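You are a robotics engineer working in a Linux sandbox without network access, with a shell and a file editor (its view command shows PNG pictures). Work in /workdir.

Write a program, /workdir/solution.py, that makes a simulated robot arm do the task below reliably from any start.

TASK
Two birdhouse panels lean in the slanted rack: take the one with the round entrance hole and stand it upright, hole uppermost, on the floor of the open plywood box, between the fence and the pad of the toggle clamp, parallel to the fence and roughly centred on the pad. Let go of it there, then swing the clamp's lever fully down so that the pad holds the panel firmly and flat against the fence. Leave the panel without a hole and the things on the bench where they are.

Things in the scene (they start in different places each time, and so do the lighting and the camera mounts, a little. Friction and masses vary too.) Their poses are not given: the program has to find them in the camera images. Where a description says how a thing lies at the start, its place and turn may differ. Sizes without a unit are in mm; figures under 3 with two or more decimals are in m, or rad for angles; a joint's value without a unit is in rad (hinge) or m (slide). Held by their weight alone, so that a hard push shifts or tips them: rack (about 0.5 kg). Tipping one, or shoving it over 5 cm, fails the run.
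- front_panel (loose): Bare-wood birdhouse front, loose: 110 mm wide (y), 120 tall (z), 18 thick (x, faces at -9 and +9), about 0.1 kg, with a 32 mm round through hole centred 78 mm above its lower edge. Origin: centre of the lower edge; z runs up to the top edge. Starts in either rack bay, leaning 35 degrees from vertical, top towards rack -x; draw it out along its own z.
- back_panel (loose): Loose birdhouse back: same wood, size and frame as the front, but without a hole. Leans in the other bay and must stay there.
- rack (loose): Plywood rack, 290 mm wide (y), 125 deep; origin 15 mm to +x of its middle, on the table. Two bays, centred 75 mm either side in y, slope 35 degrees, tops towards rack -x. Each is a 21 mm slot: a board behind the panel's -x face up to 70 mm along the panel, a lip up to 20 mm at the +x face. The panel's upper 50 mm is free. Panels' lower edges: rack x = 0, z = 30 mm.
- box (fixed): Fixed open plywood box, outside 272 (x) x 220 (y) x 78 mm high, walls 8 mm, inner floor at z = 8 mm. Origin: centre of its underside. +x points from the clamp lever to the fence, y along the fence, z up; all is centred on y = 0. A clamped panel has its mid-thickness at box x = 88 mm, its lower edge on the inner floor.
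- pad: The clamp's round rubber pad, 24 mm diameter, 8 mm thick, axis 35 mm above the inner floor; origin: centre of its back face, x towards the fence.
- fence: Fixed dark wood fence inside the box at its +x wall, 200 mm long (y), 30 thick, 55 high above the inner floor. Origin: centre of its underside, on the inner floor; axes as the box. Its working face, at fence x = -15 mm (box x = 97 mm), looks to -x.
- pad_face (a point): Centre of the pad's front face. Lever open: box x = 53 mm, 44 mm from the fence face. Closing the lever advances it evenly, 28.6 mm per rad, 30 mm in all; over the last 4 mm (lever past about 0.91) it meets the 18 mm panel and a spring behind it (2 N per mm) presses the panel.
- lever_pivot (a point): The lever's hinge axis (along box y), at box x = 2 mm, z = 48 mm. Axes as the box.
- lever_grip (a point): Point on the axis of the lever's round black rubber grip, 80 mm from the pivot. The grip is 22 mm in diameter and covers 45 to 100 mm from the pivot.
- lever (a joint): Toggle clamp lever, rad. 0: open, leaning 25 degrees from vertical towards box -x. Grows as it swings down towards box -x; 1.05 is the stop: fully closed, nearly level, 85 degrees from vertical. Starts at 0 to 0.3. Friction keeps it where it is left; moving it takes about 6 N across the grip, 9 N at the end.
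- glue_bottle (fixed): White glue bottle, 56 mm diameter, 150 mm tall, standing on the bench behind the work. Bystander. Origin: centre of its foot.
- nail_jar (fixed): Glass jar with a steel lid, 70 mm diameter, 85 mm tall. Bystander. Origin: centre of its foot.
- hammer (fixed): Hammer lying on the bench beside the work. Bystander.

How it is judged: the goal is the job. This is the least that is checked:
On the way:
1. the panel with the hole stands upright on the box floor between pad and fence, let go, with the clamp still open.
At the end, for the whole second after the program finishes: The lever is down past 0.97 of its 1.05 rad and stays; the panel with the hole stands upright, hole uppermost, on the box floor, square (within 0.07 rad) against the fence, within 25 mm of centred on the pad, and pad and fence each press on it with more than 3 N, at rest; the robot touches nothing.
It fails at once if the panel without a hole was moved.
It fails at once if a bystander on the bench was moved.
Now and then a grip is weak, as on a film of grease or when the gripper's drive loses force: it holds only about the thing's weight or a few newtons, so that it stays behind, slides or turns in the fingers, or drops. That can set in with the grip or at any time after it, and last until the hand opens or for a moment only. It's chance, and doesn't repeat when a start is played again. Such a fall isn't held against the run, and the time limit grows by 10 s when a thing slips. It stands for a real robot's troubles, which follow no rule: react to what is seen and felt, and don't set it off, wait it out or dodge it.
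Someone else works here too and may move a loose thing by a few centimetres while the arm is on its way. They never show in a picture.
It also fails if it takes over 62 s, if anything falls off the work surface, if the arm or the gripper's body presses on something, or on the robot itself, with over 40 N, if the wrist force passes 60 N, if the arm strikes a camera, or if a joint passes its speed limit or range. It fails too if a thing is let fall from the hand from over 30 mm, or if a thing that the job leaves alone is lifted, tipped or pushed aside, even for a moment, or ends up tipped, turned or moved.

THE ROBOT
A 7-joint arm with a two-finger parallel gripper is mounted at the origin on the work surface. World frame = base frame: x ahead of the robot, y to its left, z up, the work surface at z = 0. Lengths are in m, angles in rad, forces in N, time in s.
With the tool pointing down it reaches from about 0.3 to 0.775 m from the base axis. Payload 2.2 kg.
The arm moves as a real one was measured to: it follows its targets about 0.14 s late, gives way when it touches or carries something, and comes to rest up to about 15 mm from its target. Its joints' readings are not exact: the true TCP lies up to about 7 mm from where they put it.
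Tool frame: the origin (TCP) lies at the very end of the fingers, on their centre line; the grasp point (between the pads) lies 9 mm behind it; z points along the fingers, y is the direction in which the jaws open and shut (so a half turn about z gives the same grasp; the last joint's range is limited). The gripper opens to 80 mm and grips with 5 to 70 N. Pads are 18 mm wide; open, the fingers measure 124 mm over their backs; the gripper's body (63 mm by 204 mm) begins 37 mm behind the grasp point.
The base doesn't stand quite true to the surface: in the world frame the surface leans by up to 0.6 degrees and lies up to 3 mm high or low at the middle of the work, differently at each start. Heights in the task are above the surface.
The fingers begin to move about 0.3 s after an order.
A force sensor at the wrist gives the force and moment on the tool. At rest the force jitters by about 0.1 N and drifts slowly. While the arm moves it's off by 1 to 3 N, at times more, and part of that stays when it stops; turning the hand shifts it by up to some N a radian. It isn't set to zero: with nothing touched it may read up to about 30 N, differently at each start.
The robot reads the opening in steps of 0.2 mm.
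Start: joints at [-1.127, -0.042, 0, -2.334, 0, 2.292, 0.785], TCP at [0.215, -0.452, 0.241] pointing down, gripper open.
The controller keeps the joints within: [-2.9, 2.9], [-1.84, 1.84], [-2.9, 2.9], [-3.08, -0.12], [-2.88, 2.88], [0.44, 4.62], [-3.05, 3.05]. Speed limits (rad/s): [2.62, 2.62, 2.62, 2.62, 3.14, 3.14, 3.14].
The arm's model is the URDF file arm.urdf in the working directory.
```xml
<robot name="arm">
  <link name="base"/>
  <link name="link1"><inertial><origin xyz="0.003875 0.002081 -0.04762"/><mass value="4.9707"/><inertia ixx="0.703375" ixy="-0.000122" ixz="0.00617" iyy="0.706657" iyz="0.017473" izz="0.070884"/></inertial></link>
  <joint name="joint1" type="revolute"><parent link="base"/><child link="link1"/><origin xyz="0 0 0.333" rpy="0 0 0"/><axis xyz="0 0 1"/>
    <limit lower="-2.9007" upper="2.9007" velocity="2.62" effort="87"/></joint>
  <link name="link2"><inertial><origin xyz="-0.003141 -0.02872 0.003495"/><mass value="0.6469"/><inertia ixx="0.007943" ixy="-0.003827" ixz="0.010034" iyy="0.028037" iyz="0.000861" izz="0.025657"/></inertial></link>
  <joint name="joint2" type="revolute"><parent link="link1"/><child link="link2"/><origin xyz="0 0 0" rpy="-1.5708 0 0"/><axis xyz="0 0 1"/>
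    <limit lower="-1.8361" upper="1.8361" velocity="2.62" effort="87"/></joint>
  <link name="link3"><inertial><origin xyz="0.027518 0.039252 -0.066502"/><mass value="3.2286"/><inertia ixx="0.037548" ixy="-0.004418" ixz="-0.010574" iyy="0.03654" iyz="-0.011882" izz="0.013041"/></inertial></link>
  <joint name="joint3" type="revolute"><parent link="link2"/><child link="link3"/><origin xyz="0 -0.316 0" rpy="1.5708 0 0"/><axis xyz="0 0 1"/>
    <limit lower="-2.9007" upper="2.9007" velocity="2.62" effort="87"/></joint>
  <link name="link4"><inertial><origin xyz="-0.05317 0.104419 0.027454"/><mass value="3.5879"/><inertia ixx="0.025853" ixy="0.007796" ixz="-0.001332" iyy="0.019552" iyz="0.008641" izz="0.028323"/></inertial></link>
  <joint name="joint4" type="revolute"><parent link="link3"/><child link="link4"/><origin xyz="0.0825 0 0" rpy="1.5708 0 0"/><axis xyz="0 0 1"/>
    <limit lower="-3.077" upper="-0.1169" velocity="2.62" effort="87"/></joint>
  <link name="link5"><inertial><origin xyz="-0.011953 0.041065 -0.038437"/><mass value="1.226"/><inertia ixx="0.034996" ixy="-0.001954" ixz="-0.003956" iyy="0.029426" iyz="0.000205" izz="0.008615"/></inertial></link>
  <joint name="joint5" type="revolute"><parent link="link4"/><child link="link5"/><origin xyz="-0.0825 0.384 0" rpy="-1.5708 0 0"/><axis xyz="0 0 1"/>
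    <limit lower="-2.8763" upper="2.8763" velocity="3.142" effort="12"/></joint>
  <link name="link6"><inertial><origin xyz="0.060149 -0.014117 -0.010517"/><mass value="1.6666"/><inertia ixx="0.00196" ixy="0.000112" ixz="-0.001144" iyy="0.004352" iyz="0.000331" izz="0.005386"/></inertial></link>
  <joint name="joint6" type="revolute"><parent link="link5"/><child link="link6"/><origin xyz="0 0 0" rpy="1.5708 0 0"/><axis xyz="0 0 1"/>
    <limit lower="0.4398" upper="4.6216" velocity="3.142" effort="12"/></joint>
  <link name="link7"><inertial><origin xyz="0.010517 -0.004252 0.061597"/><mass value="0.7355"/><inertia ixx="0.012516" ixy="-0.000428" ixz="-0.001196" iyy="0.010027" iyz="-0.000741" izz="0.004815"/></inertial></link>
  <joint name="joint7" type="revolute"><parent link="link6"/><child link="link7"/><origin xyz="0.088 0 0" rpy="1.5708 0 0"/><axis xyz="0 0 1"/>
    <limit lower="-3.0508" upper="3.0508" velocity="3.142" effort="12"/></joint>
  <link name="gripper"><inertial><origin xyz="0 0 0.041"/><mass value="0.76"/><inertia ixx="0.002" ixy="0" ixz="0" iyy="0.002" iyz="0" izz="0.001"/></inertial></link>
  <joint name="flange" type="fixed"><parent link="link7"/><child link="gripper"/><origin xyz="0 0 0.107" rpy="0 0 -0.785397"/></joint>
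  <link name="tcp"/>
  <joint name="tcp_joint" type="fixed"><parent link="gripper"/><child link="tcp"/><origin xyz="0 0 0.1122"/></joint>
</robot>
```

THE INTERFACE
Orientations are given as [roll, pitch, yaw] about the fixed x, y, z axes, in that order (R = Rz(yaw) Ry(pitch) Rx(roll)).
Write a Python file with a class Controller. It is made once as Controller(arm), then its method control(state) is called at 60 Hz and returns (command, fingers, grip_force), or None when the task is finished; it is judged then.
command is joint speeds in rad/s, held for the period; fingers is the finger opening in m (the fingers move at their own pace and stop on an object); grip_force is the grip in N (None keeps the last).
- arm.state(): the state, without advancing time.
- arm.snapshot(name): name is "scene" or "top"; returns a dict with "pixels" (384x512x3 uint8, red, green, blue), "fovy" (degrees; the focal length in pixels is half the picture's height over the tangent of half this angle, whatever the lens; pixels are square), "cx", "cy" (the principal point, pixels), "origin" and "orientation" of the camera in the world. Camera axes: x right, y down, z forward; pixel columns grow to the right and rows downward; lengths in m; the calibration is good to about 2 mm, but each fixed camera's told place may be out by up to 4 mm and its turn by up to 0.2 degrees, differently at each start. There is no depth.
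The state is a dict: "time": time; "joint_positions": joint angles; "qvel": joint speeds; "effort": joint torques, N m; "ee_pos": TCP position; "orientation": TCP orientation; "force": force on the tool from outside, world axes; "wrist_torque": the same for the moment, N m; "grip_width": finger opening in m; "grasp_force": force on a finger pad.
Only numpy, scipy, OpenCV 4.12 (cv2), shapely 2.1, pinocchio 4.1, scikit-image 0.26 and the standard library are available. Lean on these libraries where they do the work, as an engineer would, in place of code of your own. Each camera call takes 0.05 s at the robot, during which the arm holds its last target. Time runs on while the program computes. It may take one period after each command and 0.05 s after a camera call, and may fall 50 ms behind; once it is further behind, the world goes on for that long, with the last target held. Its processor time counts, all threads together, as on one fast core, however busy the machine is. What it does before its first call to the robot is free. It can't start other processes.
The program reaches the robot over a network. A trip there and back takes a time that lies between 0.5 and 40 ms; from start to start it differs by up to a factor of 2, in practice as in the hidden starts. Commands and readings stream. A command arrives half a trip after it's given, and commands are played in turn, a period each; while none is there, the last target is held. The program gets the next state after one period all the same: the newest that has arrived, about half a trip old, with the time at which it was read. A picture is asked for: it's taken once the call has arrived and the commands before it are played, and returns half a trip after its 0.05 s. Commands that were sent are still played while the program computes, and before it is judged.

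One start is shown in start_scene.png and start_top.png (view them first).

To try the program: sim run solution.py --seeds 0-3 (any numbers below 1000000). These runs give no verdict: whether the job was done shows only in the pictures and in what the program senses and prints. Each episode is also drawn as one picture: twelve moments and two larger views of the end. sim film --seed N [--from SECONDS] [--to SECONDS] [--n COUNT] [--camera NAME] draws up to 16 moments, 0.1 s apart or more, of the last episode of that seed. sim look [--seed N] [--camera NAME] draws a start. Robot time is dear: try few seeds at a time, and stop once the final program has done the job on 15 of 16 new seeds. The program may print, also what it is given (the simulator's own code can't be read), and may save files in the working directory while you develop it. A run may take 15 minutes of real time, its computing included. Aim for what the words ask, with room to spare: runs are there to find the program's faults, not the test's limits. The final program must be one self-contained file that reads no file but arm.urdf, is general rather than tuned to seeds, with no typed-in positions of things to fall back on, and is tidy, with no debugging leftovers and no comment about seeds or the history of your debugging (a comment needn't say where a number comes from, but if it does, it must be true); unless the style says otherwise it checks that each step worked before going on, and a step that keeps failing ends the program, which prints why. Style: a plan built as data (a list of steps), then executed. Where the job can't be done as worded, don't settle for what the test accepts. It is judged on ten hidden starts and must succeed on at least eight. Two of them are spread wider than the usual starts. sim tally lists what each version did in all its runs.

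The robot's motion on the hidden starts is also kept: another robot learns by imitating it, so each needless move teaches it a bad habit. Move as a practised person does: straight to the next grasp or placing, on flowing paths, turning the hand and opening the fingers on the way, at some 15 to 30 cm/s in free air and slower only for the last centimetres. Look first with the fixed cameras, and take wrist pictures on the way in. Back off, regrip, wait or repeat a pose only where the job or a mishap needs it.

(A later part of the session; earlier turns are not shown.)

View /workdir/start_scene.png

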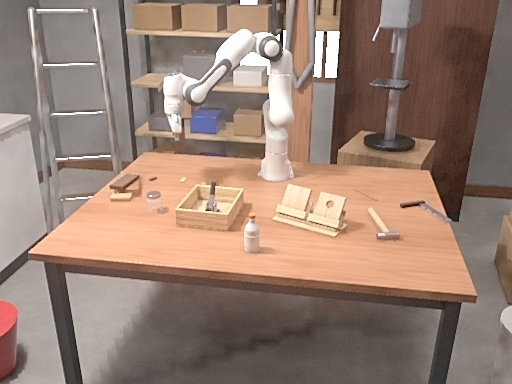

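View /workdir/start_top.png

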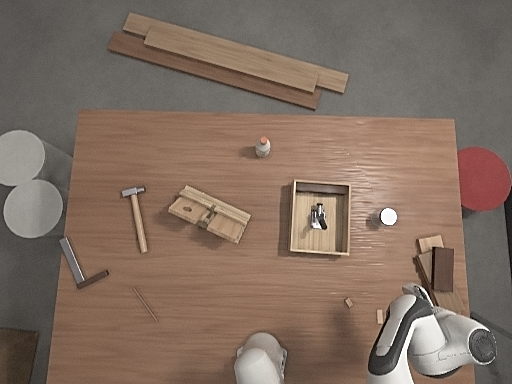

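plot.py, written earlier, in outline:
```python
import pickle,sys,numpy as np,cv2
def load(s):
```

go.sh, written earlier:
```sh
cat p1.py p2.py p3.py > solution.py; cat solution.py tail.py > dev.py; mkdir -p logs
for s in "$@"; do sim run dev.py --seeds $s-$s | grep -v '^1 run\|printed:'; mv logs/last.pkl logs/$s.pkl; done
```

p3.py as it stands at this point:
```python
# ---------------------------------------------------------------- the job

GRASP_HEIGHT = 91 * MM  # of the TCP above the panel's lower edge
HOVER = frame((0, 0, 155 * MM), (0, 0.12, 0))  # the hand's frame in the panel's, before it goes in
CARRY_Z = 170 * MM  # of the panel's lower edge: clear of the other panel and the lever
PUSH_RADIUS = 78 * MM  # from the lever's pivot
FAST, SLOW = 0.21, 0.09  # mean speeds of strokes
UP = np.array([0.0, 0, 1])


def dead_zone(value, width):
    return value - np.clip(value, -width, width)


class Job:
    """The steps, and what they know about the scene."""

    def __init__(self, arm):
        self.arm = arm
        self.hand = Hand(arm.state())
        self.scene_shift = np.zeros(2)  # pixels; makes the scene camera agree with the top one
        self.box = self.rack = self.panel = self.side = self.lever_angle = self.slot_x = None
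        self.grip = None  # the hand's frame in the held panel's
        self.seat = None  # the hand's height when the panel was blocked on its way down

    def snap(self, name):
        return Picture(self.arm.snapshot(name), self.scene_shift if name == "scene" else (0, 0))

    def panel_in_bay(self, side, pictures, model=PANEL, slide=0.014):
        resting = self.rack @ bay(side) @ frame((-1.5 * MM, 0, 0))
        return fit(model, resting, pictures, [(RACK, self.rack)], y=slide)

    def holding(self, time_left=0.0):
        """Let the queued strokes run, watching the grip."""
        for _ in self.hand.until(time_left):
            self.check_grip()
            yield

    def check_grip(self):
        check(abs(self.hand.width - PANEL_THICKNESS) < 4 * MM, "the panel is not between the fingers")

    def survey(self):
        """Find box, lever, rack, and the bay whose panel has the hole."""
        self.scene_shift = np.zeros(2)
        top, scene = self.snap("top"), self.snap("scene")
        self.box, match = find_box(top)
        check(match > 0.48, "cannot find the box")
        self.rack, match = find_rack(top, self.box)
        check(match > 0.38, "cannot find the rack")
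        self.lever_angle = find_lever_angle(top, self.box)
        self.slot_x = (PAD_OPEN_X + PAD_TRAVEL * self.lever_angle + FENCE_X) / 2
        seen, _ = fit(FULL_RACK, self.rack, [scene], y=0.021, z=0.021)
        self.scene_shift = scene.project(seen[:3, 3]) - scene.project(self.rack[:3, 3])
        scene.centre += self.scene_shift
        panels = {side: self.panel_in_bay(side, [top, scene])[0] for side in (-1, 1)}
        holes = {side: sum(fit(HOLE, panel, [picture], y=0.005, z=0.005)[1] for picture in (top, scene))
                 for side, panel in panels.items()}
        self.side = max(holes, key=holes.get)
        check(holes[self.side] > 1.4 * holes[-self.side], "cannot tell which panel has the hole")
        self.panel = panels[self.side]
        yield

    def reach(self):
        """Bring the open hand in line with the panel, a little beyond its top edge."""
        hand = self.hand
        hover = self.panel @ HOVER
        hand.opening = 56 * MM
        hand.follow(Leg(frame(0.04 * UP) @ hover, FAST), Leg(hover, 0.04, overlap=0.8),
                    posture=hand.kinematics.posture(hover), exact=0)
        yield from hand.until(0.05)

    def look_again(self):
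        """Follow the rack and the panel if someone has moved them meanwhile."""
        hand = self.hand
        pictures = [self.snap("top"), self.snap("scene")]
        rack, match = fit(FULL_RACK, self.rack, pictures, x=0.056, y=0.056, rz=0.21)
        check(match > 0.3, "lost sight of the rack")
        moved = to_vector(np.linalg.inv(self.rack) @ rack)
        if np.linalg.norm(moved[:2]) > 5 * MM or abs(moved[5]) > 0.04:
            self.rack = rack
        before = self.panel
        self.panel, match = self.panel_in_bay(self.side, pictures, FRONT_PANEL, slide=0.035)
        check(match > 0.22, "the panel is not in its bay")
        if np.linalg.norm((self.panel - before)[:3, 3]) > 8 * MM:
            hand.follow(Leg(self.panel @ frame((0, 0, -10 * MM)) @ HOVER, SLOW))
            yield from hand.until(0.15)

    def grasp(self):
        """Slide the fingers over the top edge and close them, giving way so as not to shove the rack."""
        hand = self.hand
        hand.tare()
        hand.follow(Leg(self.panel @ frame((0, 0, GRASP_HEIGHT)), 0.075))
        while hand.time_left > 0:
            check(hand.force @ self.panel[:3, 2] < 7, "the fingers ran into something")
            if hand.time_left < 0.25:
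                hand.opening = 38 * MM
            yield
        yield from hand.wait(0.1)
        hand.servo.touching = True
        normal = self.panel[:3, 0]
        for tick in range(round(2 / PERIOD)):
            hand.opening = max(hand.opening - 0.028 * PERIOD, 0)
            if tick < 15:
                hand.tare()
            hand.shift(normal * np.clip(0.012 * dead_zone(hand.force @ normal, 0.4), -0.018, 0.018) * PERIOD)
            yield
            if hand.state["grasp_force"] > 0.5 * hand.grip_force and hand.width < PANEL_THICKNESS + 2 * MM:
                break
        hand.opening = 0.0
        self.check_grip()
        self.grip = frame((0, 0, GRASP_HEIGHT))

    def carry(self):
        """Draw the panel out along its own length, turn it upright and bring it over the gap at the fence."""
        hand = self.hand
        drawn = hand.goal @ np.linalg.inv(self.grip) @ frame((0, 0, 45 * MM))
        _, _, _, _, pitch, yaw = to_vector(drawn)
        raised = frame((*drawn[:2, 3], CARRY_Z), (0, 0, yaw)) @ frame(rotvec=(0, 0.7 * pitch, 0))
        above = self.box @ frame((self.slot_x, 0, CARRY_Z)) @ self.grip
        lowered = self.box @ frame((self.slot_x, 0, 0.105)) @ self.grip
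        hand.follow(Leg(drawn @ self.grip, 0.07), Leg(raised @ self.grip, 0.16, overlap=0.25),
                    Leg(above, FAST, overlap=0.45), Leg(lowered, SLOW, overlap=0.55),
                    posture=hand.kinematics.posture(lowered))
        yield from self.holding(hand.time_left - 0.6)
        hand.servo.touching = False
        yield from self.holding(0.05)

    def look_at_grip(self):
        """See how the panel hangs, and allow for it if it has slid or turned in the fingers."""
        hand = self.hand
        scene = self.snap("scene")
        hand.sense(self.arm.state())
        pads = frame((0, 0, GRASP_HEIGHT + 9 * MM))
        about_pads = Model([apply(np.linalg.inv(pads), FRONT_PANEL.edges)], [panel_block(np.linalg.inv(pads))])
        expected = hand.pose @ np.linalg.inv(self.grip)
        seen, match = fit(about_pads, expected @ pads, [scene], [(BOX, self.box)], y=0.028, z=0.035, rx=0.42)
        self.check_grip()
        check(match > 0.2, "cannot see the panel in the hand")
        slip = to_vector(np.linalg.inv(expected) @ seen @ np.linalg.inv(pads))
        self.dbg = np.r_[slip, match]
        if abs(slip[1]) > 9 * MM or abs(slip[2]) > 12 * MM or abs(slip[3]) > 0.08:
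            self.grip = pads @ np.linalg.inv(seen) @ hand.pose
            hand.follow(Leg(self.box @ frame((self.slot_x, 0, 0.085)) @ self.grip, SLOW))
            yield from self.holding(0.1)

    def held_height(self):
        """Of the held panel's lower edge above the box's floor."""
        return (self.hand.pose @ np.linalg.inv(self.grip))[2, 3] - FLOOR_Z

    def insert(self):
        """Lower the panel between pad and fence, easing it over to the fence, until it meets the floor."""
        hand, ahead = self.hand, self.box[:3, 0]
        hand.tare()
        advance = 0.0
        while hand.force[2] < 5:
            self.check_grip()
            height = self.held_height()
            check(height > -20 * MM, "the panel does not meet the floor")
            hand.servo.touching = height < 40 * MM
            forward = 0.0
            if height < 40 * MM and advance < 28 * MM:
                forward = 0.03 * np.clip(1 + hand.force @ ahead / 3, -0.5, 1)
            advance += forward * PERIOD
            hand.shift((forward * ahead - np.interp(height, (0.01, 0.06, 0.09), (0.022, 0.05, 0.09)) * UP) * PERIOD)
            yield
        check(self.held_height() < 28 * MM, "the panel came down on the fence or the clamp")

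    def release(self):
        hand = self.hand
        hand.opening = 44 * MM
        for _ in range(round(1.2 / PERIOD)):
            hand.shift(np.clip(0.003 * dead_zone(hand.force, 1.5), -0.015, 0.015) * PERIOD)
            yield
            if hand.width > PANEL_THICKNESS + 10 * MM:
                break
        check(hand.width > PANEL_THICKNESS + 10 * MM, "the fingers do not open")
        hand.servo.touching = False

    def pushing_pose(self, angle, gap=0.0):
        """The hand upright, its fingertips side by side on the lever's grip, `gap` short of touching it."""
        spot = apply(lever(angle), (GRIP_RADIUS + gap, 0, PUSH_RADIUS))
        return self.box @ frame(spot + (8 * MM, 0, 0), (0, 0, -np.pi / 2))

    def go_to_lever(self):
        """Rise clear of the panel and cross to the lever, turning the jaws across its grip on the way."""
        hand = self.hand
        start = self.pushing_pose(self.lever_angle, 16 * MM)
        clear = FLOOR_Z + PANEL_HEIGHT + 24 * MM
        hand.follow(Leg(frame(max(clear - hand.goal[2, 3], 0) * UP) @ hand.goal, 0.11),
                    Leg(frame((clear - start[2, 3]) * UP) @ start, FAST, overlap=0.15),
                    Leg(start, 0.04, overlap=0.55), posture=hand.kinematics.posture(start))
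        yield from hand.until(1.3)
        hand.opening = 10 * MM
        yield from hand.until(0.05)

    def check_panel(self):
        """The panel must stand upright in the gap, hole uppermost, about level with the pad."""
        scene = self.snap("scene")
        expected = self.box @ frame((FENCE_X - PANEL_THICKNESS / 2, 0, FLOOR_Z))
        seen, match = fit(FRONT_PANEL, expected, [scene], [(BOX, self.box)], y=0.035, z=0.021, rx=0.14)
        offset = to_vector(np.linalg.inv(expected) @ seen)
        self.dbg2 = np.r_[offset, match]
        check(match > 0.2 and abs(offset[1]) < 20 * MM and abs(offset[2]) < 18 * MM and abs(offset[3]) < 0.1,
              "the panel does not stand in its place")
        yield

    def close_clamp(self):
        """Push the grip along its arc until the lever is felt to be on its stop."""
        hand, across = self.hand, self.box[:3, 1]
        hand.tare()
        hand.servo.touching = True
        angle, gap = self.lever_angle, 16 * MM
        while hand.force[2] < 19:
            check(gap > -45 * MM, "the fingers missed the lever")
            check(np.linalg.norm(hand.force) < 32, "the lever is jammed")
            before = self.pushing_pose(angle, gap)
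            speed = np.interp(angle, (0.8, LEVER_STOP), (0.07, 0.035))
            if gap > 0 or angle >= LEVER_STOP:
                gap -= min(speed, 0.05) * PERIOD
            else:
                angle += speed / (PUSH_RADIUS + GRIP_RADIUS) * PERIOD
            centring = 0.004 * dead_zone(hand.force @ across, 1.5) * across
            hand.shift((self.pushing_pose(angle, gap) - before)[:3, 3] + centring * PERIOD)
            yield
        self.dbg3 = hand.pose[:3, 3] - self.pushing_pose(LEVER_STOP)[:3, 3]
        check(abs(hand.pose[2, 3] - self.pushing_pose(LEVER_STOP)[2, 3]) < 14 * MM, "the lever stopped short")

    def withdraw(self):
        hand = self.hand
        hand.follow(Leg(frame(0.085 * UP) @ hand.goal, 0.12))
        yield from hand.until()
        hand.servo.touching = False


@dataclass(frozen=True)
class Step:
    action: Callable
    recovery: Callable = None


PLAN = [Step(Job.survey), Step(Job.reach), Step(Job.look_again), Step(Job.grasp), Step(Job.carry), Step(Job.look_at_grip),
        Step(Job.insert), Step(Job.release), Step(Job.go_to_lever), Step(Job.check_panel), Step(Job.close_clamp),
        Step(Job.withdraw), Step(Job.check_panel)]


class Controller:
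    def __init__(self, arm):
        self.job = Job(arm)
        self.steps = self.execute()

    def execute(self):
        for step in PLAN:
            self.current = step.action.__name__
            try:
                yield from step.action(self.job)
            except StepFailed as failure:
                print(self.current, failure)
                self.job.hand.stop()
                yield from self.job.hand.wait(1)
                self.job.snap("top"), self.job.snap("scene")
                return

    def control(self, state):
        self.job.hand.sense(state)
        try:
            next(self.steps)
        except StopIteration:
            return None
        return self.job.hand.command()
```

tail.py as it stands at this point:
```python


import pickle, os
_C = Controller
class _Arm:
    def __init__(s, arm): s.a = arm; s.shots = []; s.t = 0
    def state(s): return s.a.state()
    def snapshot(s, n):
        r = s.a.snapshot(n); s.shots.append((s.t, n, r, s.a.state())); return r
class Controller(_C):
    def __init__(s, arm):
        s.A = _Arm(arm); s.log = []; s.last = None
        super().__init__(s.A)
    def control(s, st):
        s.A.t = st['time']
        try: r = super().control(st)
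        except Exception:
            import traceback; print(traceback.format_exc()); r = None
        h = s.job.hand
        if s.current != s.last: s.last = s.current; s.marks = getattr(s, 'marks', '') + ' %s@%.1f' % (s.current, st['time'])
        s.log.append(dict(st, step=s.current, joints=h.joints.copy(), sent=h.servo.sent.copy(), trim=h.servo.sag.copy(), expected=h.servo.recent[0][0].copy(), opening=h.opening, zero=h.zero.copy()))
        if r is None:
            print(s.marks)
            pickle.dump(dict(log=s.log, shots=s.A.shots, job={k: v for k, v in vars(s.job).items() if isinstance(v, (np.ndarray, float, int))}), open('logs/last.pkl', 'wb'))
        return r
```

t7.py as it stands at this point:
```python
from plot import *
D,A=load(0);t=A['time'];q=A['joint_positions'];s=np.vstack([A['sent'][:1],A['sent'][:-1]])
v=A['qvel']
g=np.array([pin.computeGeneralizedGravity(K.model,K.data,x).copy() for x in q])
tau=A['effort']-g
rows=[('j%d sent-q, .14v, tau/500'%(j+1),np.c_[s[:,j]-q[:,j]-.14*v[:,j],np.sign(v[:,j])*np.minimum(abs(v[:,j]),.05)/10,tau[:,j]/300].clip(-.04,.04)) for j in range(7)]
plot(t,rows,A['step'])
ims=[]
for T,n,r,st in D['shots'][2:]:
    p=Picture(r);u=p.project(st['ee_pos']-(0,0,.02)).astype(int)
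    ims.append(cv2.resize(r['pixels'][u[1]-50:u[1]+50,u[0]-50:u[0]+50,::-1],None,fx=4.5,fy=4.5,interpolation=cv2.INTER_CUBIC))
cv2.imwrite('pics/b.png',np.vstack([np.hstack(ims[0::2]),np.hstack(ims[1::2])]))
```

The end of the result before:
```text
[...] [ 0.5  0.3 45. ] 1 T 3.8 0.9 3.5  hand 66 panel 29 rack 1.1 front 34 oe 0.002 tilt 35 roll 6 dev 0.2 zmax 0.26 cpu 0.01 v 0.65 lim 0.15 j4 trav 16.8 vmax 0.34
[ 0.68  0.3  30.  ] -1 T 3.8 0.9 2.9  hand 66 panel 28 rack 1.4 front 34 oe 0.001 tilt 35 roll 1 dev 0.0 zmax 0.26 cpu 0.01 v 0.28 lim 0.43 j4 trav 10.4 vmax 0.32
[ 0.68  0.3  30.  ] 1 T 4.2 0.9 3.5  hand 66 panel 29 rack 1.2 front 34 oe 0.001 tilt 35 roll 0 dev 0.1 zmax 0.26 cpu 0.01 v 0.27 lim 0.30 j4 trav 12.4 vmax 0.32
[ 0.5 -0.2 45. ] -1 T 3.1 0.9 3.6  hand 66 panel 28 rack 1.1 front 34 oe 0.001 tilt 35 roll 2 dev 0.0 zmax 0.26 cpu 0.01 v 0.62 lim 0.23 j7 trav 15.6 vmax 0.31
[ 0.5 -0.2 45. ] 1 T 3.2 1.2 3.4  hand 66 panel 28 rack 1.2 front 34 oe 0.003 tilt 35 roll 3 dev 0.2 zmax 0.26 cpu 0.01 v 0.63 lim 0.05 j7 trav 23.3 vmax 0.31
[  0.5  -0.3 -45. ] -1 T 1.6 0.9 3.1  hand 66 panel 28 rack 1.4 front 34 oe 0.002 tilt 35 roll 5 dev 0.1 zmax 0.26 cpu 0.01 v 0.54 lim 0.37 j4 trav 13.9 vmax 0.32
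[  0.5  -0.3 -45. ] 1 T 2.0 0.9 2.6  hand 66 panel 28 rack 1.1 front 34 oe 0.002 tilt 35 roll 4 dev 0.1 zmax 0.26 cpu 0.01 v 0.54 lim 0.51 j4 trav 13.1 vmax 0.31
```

```bash
cd /workdir; export OPENBLAS_NUM_THREADS=1; cp p3.py p3.bak
for H in "0.091" "0.12" "0.14"; do sed "s/posture=hand.kinematics.posture(hover)/posture=hand.kinematics.posture(self.panel @ frame((0, 0, $H)))/" p3.bak > p3.py; python3 off2.py | sed 's/^.*\]//' | awk -v H=$H '{T+=$3+$4+$5; if($3>mt)mt=$3; for(i=1;i<=NF;i++){if($i=="lim"&&$(i+1)<0.1)L=L" "$(i+1)$(i+2); if($i=="trav")tr+=$(i+1); if($i=="oe"&&$(i+1)>oe)oe=$(i+1); if($i=="v"&&$(i+1)>v)v=$(i+1)}} END{print H,NR,T/NR,mt,tr/NR,oe,v,L}'; done; cp p3.bak p3.py
```

```text
0.091 64 6.87344 6.0 16.1141 0.003 0.63  0.02j4 0.07j4 0.00j4
0.12 64 6.8625 5.7 15.7359 0.003 0.64  0.04j4 0.07j4
0.14 64 6.875 4.5 15.6359 0.005 0.65  0.09j7
```

```bash
cd /workdir; sed -i "s/posture=hand.kinematics.posture(hover)/posture=hand.kinematics.posture(self.panel @ frame((0, 0, PANEL_HEIGHT + 18 * MM)))/" p3.py
python3 - <<'E'
s=open('tail.py').read()
s=s.replace("            print(s.marks)\n","            print(s.marks)\n            np.set_printoptions(suppress=True, precision=3); print({k: v for k, v in vars(s.job).items() if k.startswith('dbg')})\n")
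s=s.replace("s.log.append(dict(st,","s.log.append(dict(st, panel=s.job.panel, rack=s.job.rack,")
open('tail.py','w').write(s)
E
bash go.sh 1 2 3; python3 plot.py 3; sim tally | tail -2
```

View /workdir/pics/a.png

```text
seed 1: ran (16.44 s, 0.23 s of it while the program computed)
  peaks (forces smoothed over 0.04 s; joint_speed as a share of its limit): {'wrist_N': 22.81, 'joint_speed': 0.6}
     survey@0.0 reach@0.3 grasp@3.3 carry@5.6 insert@8.2 release@10.3 go_to_lever@10.8 check_panel@12.3 close_clamp@12.3 withdraw@14.3 check_panel@15.1
    {'dbg': array([ 0.   ,  0.005, -0.005,  0.067,  0.   ,  0.   ,  0.592]), 'dbg2': array([-0.   ,  0.007,  0.   ,  0.026,  0.   ,  0.   ,  0.626]), 'dbg3': array([0.003, 0.   , 0.   ])}
seed 1 drawn, picture: /workdir/pics/film_26_1.png
seed 2: ran (18.84 s, 0.23 s of it while the program computed)
  peaks (forces smoothed over 0.04 s; joint_speed as a share of its limit): {'wrist_N': 22.71, 'joint_speed': 0.55}
     survey@0.0 reach@0.3 grasp@4.3 carry@6.6 insert@9.7 release@12.4 go_to_lever@12.9 check_panel@14.7 close_clamp@14.7 withdraw@16.7 check_panel@17.4
    {'dbg': array([0.   , 0.   , 0.002, 0.035, 0.   , 0.   , 0.565]), 'dbg2': array([ 0.   , -0.   , -0.01 ,  0.   ,  0.   ,  0.   ,  0.637]), 'dbg3': array([-0.001,  0.   , -0.004])}
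seed 2 drawn, picture: /workdir/pics/film_27_2.png
seed 3: ran (17.94 s, 0.28 s of it while the program computed)
  peaks (forces smoothed over 0.04 s; joint_speed as a share of its limit): {'wrist_N': 23.26, 'joint_speed': 0.58}
    check_panel the panel does not stand in its place
     survey@0.0 reach@0.3 grasp@2.6 carry@4.8 insert@8.2 release@10.5 go_to_lever@10.9 check_panel@12.7 close_clamp@12.8 withdraw@14.7 check_panel@15.4
    {'dbg': array([-0.   , -0.   , -0.006,  0.022,  0.   ,  0.   ,  0.482]), 'dbg2': array([ 0.   ,  0.038, -0.001, -0.022, -0.   ,  0.   ,  0.431]), 'dbg3': array([-0.003, -0.   , -0.005])}
seed 3 drawn, picture: /workdir/pics/film_28_3.png
version 4, dev.py: 3 runs, on seeds 1-3; peak wrist force 23 N, highest fall 0 mm, largest shift of a thing to be left alone 0 mm
The program as it stands hasn't run.
```

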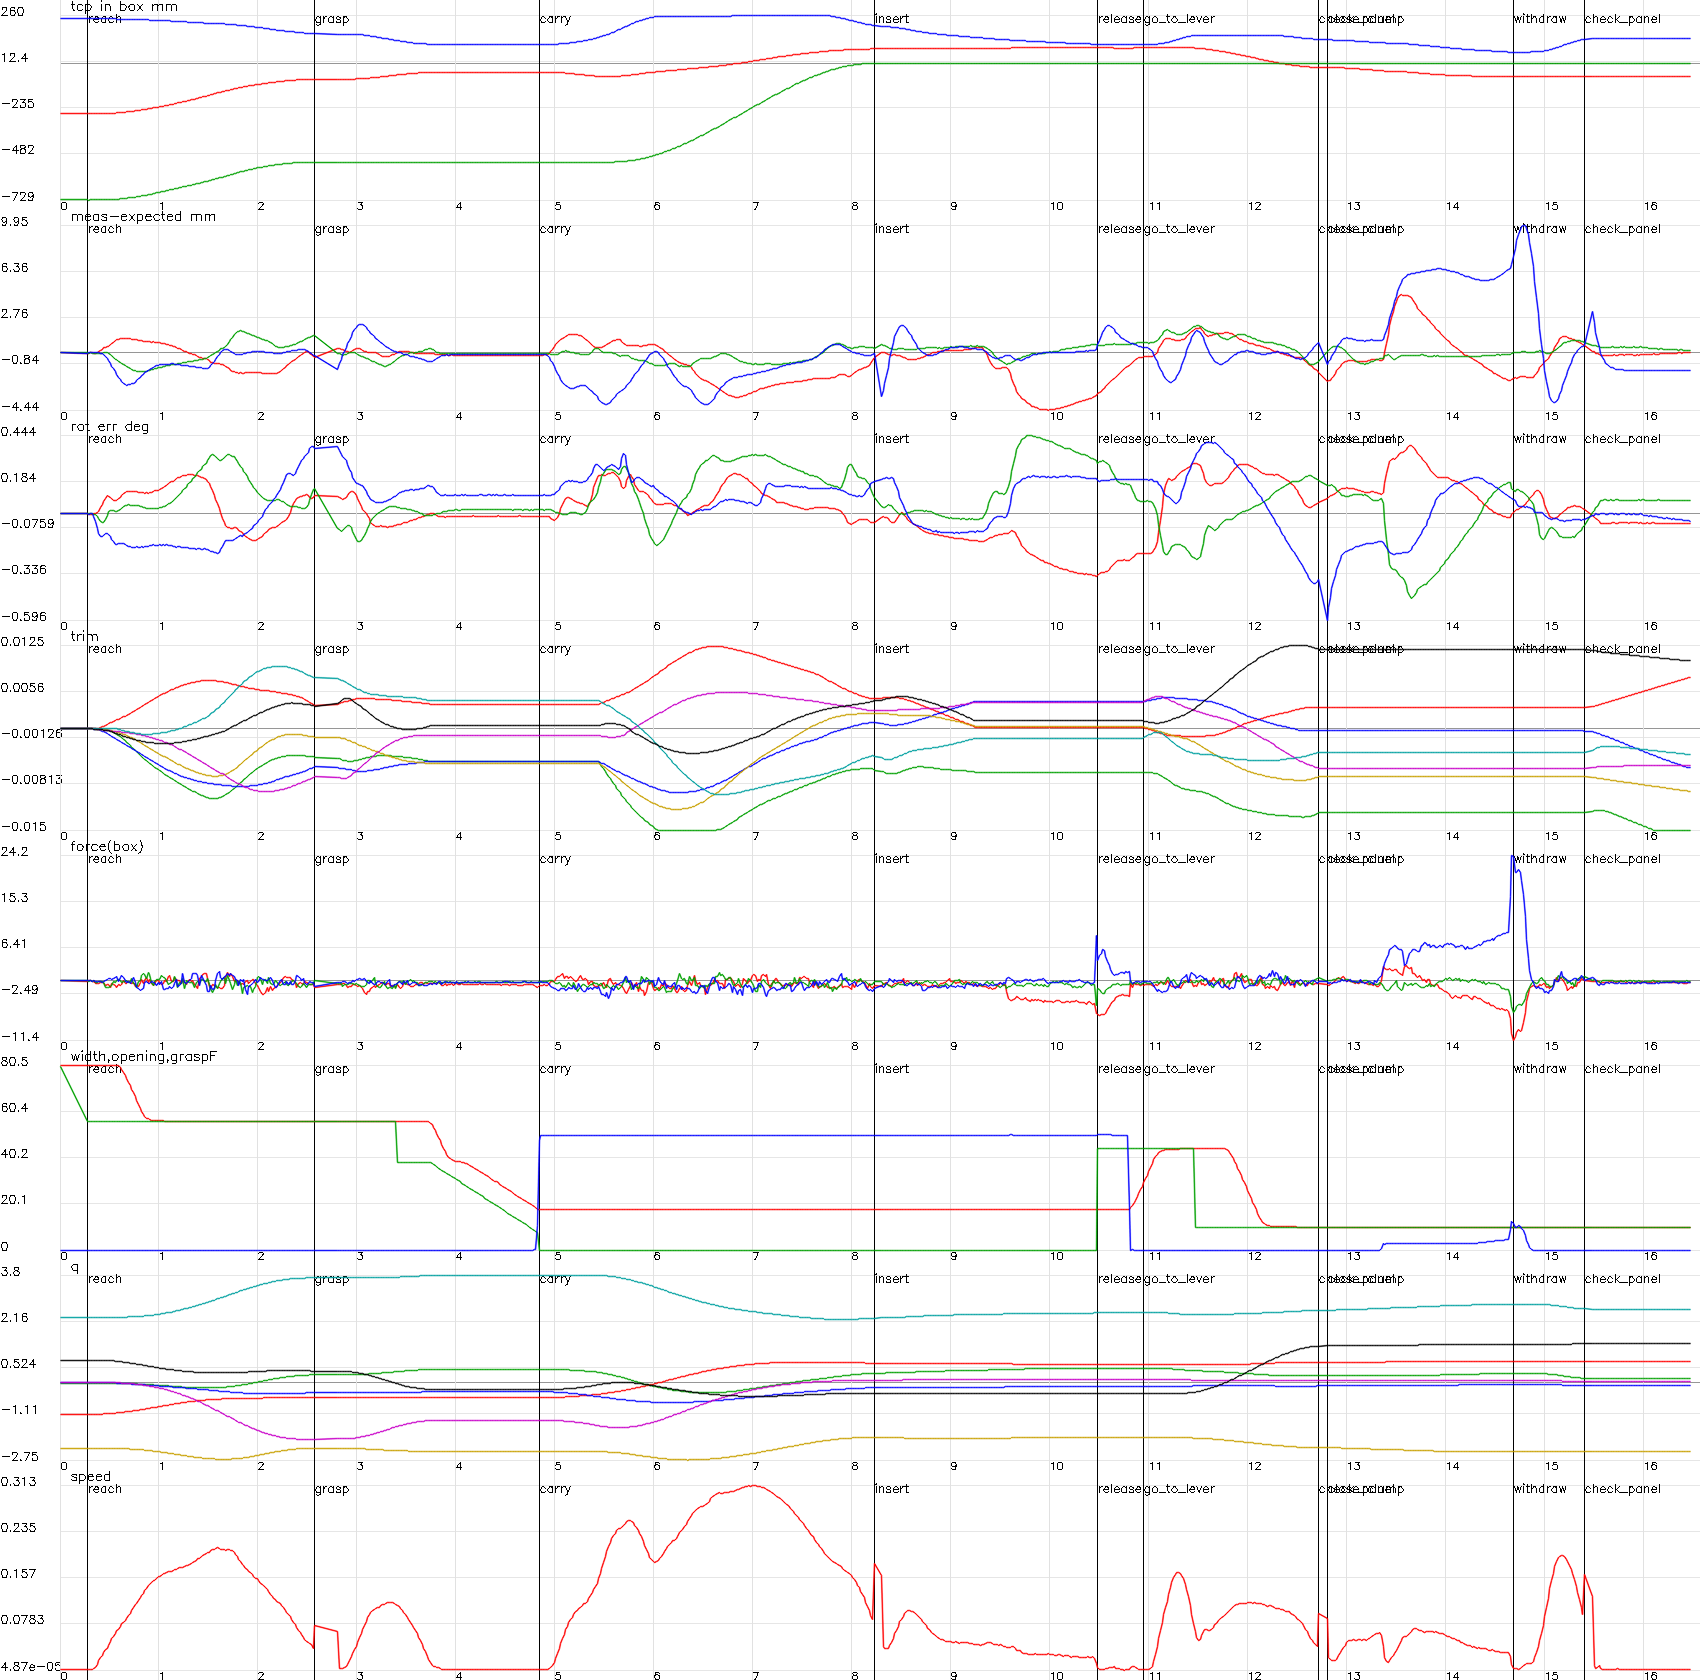

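```bash
cd /workdir; cat > shots.py <<'E'
from plot import *
rows=[]
for s in sys.argv[1:]:
    D,A=load(s);ims=[]
    for T,n,r,st in D['shots'][2:]:
        p=Picture(r);u=p.project(st['ee_pos']-(0,0,.04)).astype(int).clip(45,[467,339])
        im=cv2.resize(r['pixels'][u[1]-45:u[1]+45,u[0]-45:u[0]+45,::-1],None,fx=4,fy=4,interpolation=cv2.INTER_CUBIC);cv2.putText(im,'%s %.1f'%(s,T),(4,16),0,.6,(0,255,0),2);ims.append(im)
    while ims: rows.append(np.hstack((ims+[np.zeros_like(ims[0])]*5)[:5]));ims=ims[5:]
cv2.imwrite('pics/b.png',np.vstack(rows))
E
python3 shots.py 1 2 3
```

View /workdir/pics/b.png

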